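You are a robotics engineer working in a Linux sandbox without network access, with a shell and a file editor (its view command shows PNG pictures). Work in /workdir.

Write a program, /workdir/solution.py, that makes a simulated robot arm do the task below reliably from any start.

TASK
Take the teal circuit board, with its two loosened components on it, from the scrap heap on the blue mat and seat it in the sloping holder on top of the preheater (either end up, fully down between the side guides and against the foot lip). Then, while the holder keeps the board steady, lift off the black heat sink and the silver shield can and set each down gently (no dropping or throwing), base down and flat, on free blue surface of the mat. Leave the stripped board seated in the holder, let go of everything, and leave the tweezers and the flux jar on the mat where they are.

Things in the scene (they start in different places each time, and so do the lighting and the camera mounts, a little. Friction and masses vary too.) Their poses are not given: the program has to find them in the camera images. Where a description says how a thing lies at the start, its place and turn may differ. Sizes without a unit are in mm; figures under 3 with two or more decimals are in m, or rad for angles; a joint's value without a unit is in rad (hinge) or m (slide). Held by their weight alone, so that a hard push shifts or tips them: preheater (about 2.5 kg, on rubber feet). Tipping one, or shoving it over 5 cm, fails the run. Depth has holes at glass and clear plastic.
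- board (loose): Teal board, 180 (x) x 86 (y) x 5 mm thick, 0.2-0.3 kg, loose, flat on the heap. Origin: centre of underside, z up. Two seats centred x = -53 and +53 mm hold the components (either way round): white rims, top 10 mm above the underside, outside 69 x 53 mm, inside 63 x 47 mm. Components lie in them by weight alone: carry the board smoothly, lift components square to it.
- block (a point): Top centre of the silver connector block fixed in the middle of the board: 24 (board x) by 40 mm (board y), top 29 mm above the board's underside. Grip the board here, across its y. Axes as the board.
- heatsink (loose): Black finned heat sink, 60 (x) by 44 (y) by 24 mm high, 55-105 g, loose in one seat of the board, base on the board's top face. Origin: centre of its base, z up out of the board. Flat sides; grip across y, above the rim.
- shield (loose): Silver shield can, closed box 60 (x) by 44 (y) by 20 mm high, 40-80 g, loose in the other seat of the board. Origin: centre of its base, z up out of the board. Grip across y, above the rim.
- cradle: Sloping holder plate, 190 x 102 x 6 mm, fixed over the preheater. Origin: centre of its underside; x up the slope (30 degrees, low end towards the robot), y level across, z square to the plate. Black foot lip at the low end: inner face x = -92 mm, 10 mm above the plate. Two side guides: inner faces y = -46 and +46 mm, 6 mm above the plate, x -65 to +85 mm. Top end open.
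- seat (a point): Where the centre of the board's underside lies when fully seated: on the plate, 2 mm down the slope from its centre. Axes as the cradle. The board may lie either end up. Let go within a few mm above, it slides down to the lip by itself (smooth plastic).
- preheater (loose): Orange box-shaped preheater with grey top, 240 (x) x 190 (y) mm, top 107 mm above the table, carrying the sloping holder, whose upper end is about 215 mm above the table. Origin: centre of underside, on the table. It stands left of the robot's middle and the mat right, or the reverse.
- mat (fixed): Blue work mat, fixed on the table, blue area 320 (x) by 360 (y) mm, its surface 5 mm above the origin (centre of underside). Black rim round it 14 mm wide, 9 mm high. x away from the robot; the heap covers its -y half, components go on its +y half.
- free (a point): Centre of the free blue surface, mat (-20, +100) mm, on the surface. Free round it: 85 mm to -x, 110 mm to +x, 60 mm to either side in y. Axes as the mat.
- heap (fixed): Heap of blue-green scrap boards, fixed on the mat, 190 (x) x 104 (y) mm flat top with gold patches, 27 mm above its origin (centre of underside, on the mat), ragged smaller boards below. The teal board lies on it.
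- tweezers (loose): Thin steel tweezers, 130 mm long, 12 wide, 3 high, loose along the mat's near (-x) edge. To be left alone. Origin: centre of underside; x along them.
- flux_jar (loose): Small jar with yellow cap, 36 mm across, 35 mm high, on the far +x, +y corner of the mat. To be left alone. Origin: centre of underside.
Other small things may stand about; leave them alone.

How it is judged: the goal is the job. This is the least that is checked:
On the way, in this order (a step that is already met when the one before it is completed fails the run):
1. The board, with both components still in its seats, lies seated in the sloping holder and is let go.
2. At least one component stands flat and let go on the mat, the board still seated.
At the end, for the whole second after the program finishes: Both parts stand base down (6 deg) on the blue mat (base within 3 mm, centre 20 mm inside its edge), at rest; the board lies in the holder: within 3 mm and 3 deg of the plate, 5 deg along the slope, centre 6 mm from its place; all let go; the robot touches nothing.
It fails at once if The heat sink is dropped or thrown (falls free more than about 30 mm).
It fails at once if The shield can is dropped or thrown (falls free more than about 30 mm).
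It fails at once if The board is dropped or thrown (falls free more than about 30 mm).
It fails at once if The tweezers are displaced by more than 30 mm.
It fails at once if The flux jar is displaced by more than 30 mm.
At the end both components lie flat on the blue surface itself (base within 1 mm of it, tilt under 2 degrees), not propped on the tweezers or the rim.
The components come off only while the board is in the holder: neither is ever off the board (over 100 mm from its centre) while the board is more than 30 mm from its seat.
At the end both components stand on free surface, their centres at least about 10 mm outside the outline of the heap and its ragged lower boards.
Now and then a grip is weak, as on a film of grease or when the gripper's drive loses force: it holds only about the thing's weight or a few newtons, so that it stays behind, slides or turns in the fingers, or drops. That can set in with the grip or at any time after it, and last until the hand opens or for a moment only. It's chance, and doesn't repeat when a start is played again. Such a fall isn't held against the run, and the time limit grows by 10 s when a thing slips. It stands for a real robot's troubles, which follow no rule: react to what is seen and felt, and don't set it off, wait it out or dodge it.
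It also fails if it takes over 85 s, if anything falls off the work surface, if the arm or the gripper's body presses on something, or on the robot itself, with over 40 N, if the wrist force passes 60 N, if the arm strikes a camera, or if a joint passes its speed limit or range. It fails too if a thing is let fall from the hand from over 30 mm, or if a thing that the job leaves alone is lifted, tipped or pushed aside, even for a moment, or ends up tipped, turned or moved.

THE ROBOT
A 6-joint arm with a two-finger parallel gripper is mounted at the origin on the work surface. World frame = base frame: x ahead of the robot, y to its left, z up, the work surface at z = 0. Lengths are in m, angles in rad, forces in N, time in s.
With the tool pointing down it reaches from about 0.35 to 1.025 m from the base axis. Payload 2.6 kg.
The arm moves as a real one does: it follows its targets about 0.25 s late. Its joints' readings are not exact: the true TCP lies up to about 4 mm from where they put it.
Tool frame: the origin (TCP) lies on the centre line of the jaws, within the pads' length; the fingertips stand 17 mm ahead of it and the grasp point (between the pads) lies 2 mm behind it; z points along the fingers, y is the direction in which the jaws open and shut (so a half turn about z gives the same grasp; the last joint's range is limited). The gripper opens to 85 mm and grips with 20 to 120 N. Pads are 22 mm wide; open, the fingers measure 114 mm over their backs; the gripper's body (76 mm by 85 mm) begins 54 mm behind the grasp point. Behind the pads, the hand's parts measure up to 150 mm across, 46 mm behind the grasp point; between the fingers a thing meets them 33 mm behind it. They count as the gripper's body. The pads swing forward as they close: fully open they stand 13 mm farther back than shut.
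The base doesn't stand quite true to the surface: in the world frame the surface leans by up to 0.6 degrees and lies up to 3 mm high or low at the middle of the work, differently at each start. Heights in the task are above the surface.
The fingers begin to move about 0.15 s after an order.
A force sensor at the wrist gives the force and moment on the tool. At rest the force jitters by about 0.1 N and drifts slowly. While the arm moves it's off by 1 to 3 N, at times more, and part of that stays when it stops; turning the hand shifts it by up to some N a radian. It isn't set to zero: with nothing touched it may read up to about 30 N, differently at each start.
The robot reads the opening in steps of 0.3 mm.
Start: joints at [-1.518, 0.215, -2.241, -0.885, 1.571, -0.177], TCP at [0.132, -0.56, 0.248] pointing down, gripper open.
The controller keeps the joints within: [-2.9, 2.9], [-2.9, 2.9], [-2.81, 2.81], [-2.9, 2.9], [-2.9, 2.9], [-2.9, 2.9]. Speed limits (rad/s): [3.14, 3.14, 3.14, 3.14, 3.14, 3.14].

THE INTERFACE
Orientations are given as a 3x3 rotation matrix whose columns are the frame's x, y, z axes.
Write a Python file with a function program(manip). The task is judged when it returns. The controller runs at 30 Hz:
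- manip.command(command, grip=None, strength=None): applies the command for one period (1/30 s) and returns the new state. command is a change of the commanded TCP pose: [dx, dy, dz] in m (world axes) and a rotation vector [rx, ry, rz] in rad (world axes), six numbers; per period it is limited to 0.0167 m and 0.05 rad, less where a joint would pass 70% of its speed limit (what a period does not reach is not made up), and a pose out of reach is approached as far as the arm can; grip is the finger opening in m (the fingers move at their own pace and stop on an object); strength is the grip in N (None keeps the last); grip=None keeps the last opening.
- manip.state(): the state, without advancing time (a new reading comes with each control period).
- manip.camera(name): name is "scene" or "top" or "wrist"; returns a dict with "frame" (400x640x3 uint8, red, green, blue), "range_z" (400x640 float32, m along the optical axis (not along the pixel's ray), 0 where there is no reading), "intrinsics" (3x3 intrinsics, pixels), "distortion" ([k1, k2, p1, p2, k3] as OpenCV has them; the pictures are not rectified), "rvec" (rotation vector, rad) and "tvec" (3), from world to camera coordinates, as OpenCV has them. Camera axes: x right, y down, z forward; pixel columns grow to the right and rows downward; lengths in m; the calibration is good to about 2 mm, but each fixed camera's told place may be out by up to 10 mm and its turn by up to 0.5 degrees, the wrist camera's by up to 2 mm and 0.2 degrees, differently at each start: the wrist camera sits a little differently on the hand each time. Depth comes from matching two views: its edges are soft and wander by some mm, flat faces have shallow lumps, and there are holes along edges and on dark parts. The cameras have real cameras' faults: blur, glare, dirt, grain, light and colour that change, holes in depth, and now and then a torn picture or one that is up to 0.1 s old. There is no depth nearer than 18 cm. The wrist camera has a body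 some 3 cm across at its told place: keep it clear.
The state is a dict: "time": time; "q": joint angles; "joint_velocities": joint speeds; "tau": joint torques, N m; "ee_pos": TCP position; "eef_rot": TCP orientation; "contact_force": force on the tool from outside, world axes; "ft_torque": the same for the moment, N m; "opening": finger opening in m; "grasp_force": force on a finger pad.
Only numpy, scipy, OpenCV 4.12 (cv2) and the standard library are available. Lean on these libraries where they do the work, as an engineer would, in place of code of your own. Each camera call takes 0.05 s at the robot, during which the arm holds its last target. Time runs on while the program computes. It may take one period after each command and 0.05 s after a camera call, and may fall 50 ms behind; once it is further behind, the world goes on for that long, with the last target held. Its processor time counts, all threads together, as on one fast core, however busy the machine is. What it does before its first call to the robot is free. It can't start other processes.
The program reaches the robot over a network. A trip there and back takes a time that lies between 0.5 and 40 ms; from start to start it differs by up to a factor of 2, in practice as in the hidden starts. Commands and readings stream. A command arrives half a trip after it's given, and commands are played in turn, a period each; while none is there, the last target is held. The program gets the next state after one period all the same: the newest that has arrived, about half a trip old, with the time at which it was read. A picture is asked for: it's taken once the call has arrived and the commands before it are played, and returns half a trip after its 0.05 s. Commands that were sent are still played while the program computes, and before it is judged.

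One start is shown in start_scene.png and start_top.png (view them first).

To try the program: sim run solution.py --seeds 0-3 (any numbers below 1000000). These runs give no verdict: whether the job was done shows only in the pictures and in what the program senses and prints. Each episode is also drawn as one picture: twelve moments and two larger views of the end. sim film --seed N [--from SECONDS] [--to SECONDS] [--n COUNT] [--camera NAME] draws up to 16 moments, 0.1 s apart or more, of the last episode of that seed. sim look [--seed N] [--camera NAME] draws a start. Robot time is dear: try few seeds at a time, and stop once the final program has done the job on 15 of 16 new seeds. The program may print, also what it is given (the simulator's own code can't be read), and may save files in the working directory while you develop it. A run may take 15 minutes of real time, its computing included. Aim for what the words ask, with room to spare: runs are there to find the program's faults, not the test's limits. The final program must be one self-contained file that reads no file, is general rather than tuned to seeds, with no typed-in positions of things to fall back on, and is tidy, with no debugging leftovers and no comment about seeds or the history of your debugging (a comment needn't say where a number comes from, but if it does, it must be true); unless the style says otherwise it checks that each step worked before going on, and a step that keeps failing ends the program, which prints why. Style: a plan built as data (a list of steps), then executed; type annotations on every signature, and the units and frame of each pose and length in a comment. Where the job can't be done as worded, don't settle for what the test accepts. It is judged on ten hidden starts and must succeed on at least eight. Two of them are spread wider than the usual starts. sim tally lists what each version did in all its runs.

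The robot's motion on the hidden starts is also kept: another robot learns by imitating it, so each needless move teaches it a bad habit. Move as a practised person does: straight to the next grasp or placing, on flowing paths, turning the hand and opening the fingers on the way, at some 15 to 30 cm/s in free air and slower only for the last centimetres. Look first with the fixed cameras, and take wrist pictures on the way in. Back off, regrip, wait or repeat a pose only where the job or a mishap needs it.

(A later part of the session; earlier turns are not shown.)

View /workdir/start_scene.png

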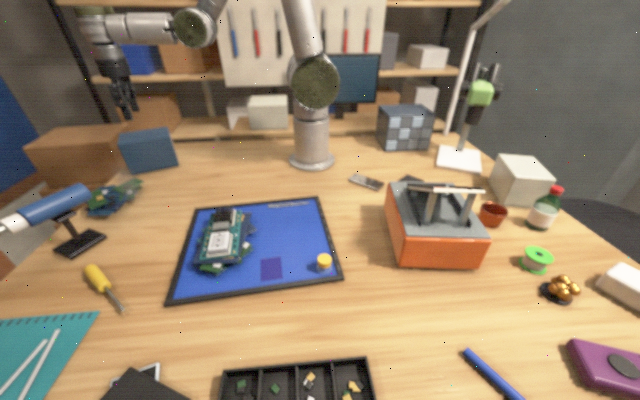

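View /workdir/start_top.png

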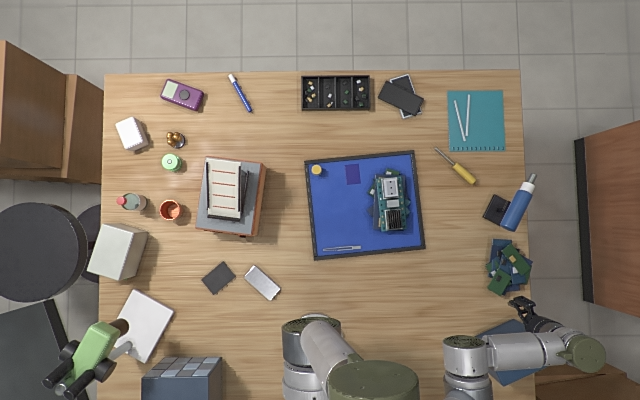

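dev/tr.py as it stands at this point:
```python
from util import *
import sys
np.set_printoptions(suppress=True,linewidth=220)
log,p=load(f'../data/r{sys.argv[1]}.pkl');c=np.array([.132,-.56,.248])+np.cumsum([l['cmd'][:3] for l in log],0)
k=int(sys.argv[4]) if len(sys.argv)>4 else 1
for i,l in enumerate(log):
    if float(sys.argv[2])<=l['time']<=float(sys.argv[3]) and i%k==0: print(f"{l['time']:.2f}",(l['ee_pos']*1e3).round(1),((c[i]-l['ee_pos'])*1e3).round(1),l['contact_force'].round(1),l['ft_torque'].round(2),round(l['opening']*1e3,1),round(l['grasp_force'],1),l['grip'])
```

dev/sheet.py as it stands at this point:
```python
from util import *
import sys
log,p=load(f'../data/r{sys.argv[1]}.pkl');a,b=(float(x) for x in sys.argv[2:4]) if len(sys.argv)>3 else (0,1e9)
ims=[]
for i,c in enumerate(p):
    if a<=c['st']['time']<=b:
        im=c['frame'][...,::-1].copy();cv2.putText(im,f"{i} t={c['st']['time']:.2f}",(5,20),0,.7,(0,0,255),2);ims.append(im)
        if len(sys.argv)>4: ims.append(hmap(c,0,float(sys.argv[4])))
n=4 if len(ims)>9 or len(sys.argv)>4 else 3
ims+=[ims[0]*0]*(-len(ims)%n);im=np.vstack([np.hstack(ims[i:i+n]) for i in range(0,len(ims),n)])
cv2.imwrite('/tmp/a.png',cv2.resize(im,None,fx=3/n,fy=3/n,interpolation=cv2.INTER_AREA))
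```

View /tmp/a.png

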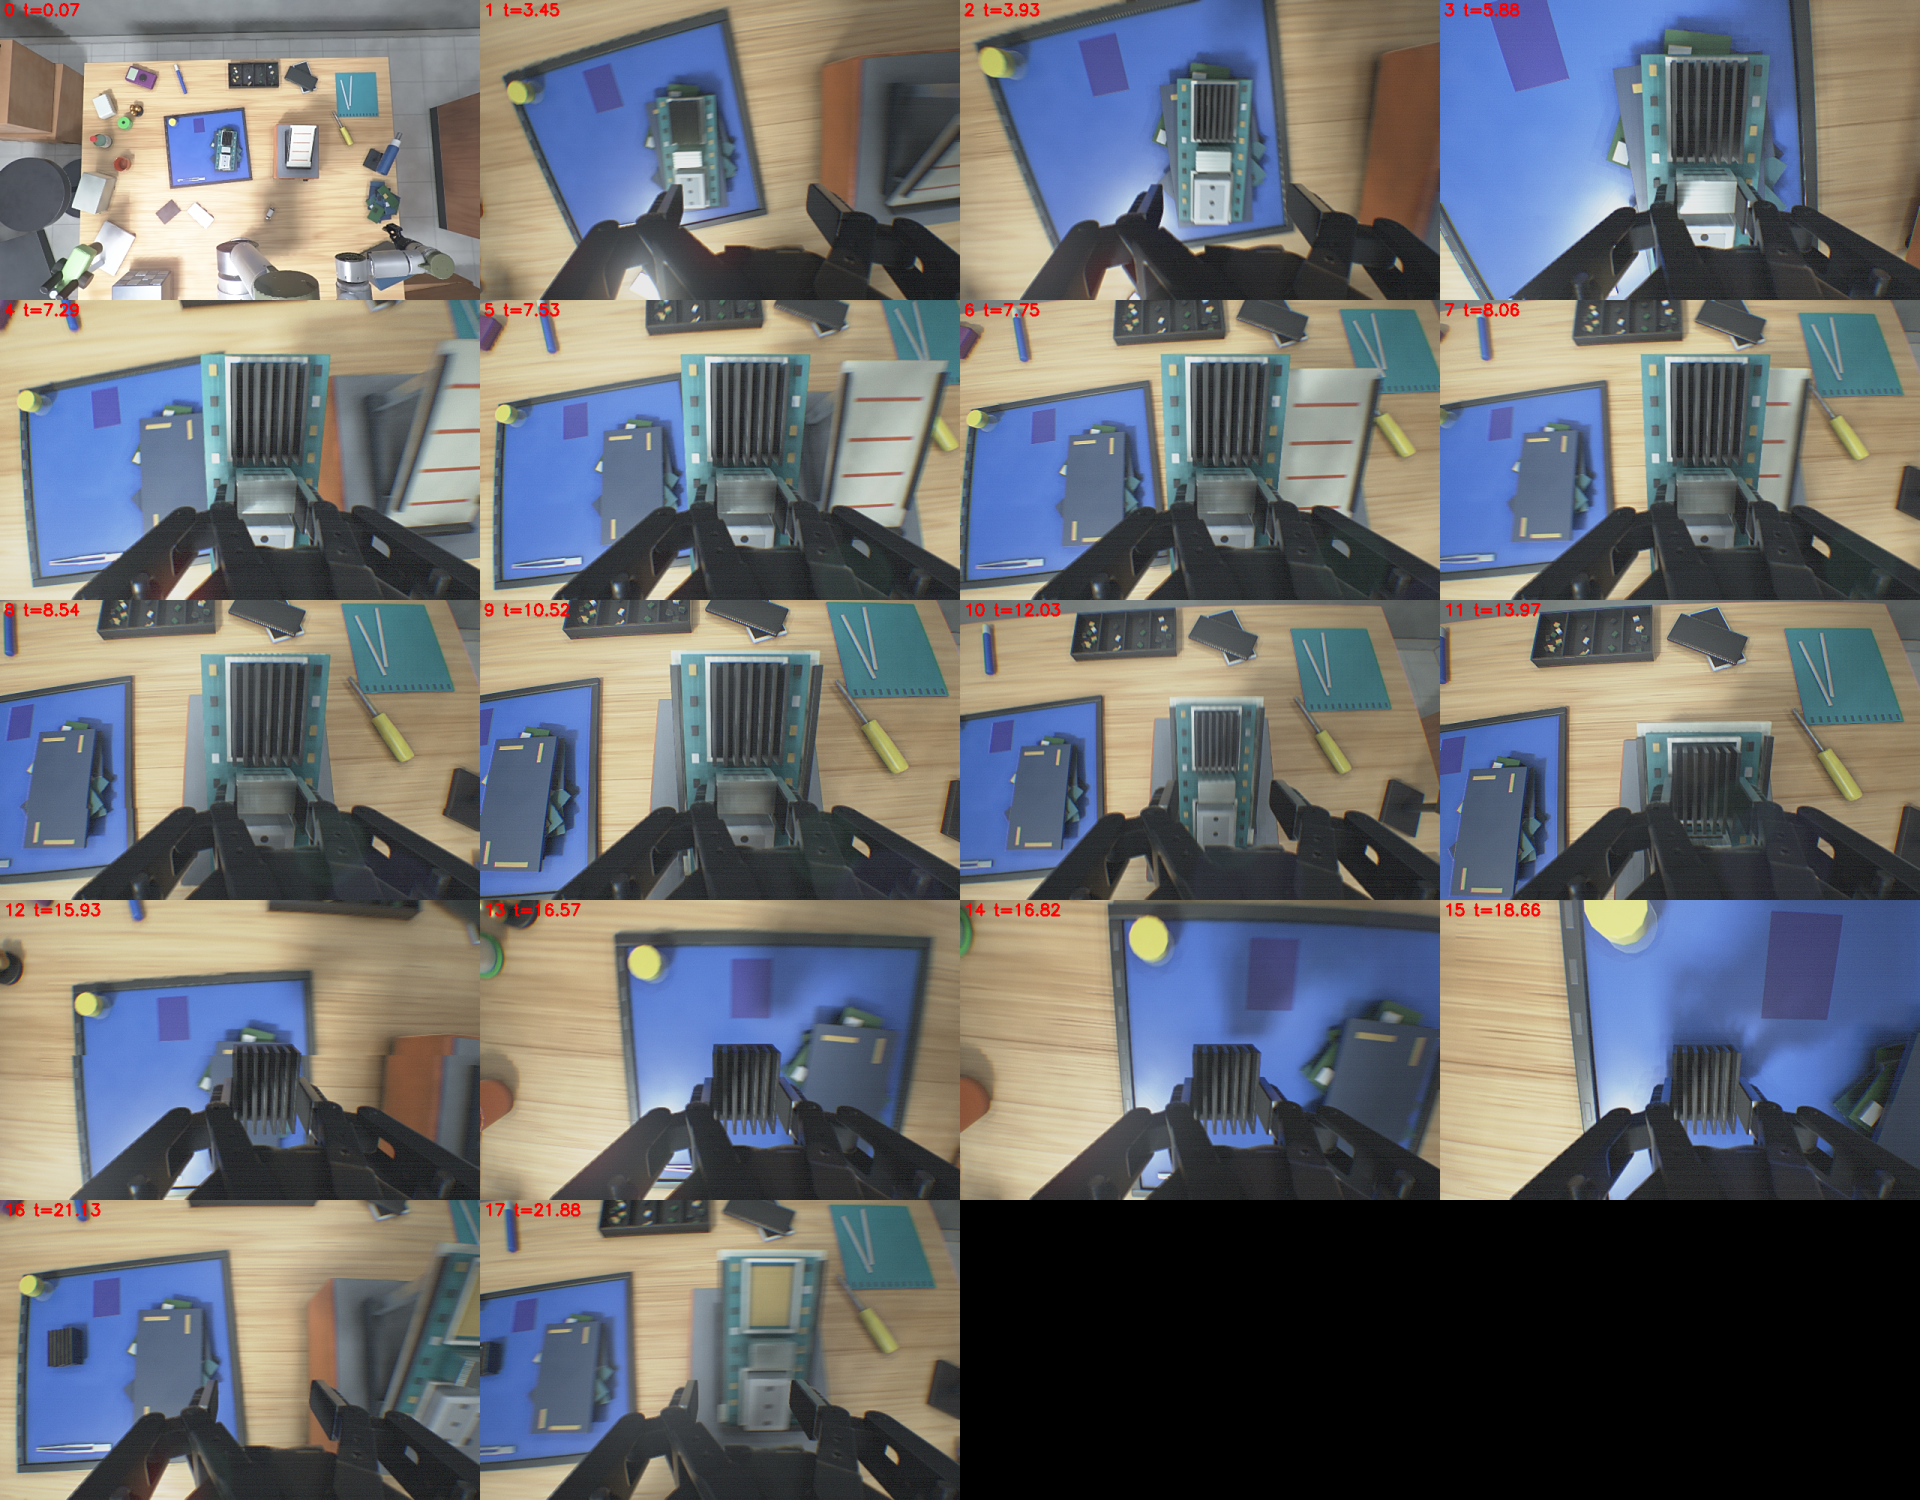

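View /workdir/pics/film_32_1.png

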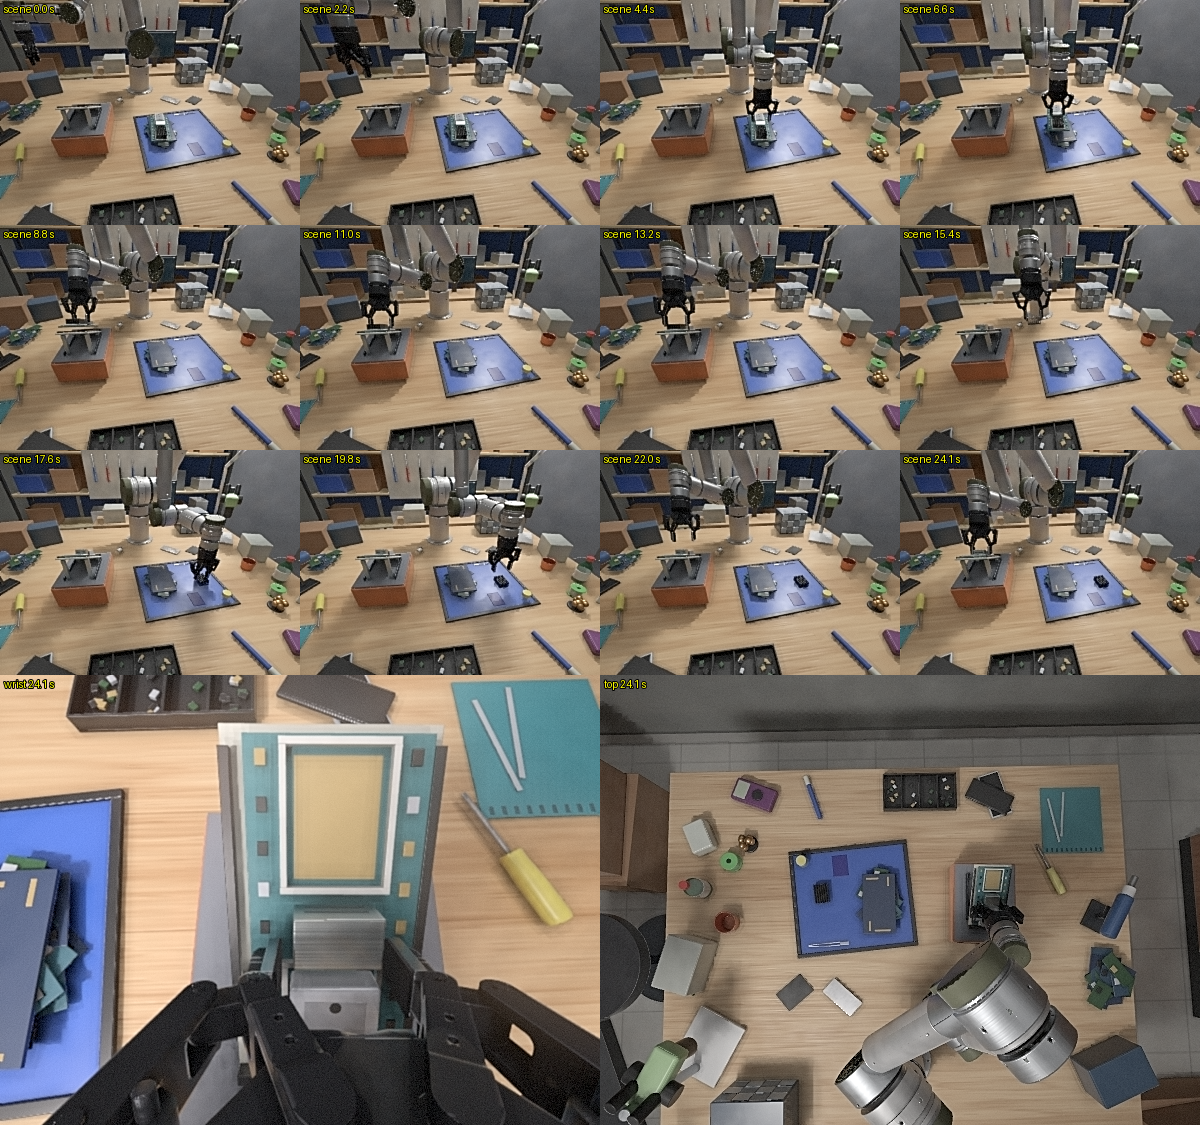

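```bash
cd /workdir/dev; python3 tr.py 0 12.3 14.2 2; echo; python3 tr.py 0 20.6 22.4 2; python3 sheet.py 1 7 8.2 .23; cp /tmp/a.png /tmp/b.png;  python3 sheet.py 0
```

View /tmp/b.png

View /tmp/a.png

```text
12.33 [611.9 169.4 227. ] [  5.7   1.8 -10.5] [  6.5  15.1 -26.7] [0.1  0.72 0.19] 66.0 0.0 0.066
12.40 [613.6 170.1 223.5] [ 4.   1.1 -6.9] [  5.9  14.9 -27.6] [0.1  0.72 0.19] 66.0 0.0 0.066
12.47 [614.8 170.6 220.8] [ 2.7  0.6 -4.2] [  6.2  15.2 -27.3] [0.1  0.72 0.19] 66.0 0.0 0.066
12.53 [615.7 171.  219.2] [ 1.9  0.2 -2.6] [  6.4  15.2 -27.1] [0.11 0.72 0.19] 66.0 0.0 0.066
12.60 [616.2 171.3 218.4] [ 1.4 -0.1 -1.8] [  6.7  14.8 -27.1] [0.11 0.71 0.2 ] 66.0 0.0 0.066
12.67 [616.5 171.4 217.9] [ 1.  -0.2 -1.3] [  5.9  14.6 -27.2] [0.1  0.72 0.19] 66.0 0.0 0.066
12.73 [616.8 171.5 217.7] [ 0.8 -0.3 -1.1] [  6.   14.7 -27.2] [0.11 0.72 0.2 ] 66.0 0.0 0.066
12.80 [616.9 171.5 217.5] [ 0.7 -0.3 -0.9] [  6.2  15.  -27. ] [0.11 0.71 0.19] 66.0 0.0 0
12.87 [617.  171.5 217.3] [ 0.6 -0.3 -0.8] [  6.2  14.7 -27.1] [0.11 0.72 0.2 ] 66.0 0.0 0
12.93 [617.  171.5 217.2] [ 0.5 -0.3 -0.7] [  6.2  14.9 -27.2] [0.1  0.7  0.19] 63.6 0.0 0
13.00 [617.1 171.5 217.1] [ 0.5 -0.3 -0.6] [  6.4  14.6 -27.3] [0.11 0.71 0.19] 54.1 0.0 0
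13.07 [617.1 171.6 217.1] [ 0.5 -0.4 -0.5] [  6.4  16.4 -26.9] [0.23 0.72 0.27] 44.2 0.1 0
13.13 [617.2 171.6 217.6] [ 0.4 -0.4 -1. ] [  5.   14.8 -24.4] [0.16 0.69 0.21] 42.8 43.8 0
13.20 [617.2 171.6 217.5] [ 0.4 -0.4 -1. ] [  5.6  14.8 -25.7] [0.15 0.75 0.21] 42.8 43.6 0
13.27 [617.2 171.6 217.5] [ 0.4 -0.4 -0.9] [  5.   15.  -25.3] [0.2  0.77 0.25] 42.8 43.7 0
13.33 [617.2 171.6 217.5] [ 0.4 -0.4 -1. ] [  4.9  14.6 -25.2] [0.14 0.74 0.2 ] 42.8 43.7 0
13.48 [617.2 171.6 217.5] [-0.7 -0.5  1. ] [  4.3  14.8 -24.3] [0.17 0.77 0.22] 42.8 43.8 0
13.55 [617.2 171.6 217.5] [-2.6 -0.6  4.5] [  4.2  14.5 -23.7] [0.15 0.76 0.22] 42.8 43.9 0
13.62 [617.2 171.6 217.5] [-5.  -0.9  8.9] [  4.1  14.6 -23.3] [0.15 0.76 0.21] 42.8 43.9 0
13.68 [617.1 171.5 217.6] [-8.8 -1.1 15.8] [  6.5  15.3 -28. ] [0.13 0.79 0.22] 42.8 43.4 0
13.75 [616.2 171.  219.3] [-13.   -1.8  23.8] [  6.6  14.6 -28.5] [0.08 0.77 0.18] 42.8 43.4 0
13.82 [613.6 171.  223.5] [-14.  -11.3  29.6] [  6.4  14.6 -28.5] [0.12 0.77 0.21] 42.8 43.4 0
13.88 [610.1 170.3 229.7] [-10.9 -27.4  29.7] [  6.1  14.1 -29. ] [0.09 0.79 0.19] 42.8 43.4 0
13.95 [606.4 168.8 238.2] [ -6.1 -44.9  24.6] [  4.9  16.6 -27.5] [0.24 0.81 0.27] 42.8 43.4 0
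14.02 [604.  162.  246.5] [ -2.2 -57.3  17.8] [  5.5  15.8 -27. ] [0.18 0.79 0.24] 42.8 43.4 0
14.08 [602.8 151.1 253.2] [ -0.6 -65.6   9.8] [  5.7  16.1 -26.4] [0.17 0.79 0.24] 42.8 43.4 0
14.15 [602.6 136.9 258. ] [ -1.7 -69.5   0.7] [  5.8  16.4 -27.2] [0.13 0.78 0.23] 42.8 43.4 0

20.62 [524.2 162.2 166.9] [ 1.1  0.7 -1.8] [  6.3  14.9 -27.4] [0.1  0.73 0.2 ] 66.0 0.0 0.066
20.69 [524.4 162.6 166.5] [ 0.9  0.3 -1.3] [  6.6  14.7 -27. ] [0.09 0.74 0.2 ] 66.0 0.0 0.066
20.76 [524.6 162.9 166.2] [ 0.7  0.1 -1. ] [  6.5  14.7 -27.3] [0.1  0.74 0.2 ] 66.0 0.0 0
20.82 [524.7 163.  166. ] [ 0.6 -0.  -0.8] [  6.1  14.5 -27.1] [0.1  0.74 0.2 ] 66.0 0.0 0
20.89 [524.7 163.1 165.9] [ 0.6 -0.1 -0.7] [  6.2  14.5 -27.1] [0.09 0.73 0.2 ] 66.0 0.0 0
20.96 [524.8 163.1 165.8] [ 0.5 -0.2 -0.6] [  6.4  14.7 -27.1] [0.09 0.73 0.2 ] 59.2 0.0 0
21.02 [524.8 163.2 165.7] [ 0.5 -0.2 -0.5] [  6.2  14.9 -27.2] [0.09 0.74 0.2 ] 49.3 0.0 0
21.09 [524.7 163.3 166. ] [ 0.6 -0.3 -0.8] [  4.7  14.7 -26.4] [0.07 0.86 0.19] 42.8 43.8 0
21.16 [524.9 163.3 166. ] [ 0.4 -0.3 -0.9] [  4.7  14.7 -24.9] [0.14 0.77 0.23] 42.8 43.8 0
21.23 [524.8 163.3 166. ] [ 0.5 -0.3 -0.9] [  4.6  14.2 -24.6] [0.05 0.82 0.17] 42.8 43.8 0
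21.29 [524.8 163.3 166. ] [ 0.5 -0.3 -0.9] [  4.7  14.7 -25.1] [0.09 0.85 0.19] 42.8 43.7 0
21.44 [524.9 163.3 166.1] [ 0.  -0.4 -0.2] [  4.1  14.7 -24. ] [0.09 0.82 0.19] 42.8 43.8 0
21.51 [524.9 163.3 166. ] [-1.6 -0.5  2.8] [  3.7  14.7 -22.9] [0.1  0.76 0.19] 42.8 43.9 0
21.57 [524.9 163.3 166. ] [-3.7 -0.7  6.4] [  3.9  14.6 -22.8] [0.1  0.76 0.19] 42.8 43.9 0
21.64 [524.8 163.3 166. ] [-6.8 -1.1 12. ] [  3.7  14.6 -23.1] [0.09 0.76 0.18] 42.8 43.9 0
21.71 [524.4 163.1 166.5] [-11.1  -1.4  19.8] [  6.8  14.8 -29.8] [0.08 0.85 0.2 ] 42.8 43.4 0
21.77 [522.4 162.9 170.2] [-14.1  -5.8  26.6] [  6.8  15.1 -28.2] [0.09 0.79 0.19] 42.8 43.4 0
21.84 [519.2 162.5 175. ] [-12.5 -19.3  29.9] [  7.2  15.  -28.7] [0.08 0.85 0.2 ] 42.8 43.4 0
21.91 [515.3 162.3 182.5] [ -7.7 -37.5  27. ] [  6.2  15.8 -27.6] [0.15 0.85 0.24] 42.8 43.4 0
21.98 [512.2 158.4 190.8] [ -2.9 -52.8  20.8] [  5.5  16.4 -27.4] [0.19 0.85 0.27] 42.8 43.4 0
22.04 [510.6 149.1 198. ] [  0.  -62.6  14.2] [  5.8  15.8 -27.3] [0.14 0.84 0.24] 42.8 43.4 0
22.11 [510.1 136.4 203.6] [  0.3 -68.6   6.9] [  6.3  15.3 -27.3] [0.13 0.83 0.24] 42.8 43.4 0
22.18 [510.5 120.8 207.1] [ -1.6 -70.8   0.1] [  6.   15.3 -28. ] [0.09 0.82 0.21] 42.8 43.4 0
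22.24 [510.8 103.9 208.5] [ -4.7 -70.3  -6.2] [  5.7  14.9 -27.2] [0.08 0.8  0.2 ] 42.8 43.4 0
22.31 [510.6  86.4 208.3] [ -8.1 -67.8 -11.7] [  6.6  15.1 -27.6] [0.07 0.78 0.19] 42.8 43.4 0
```

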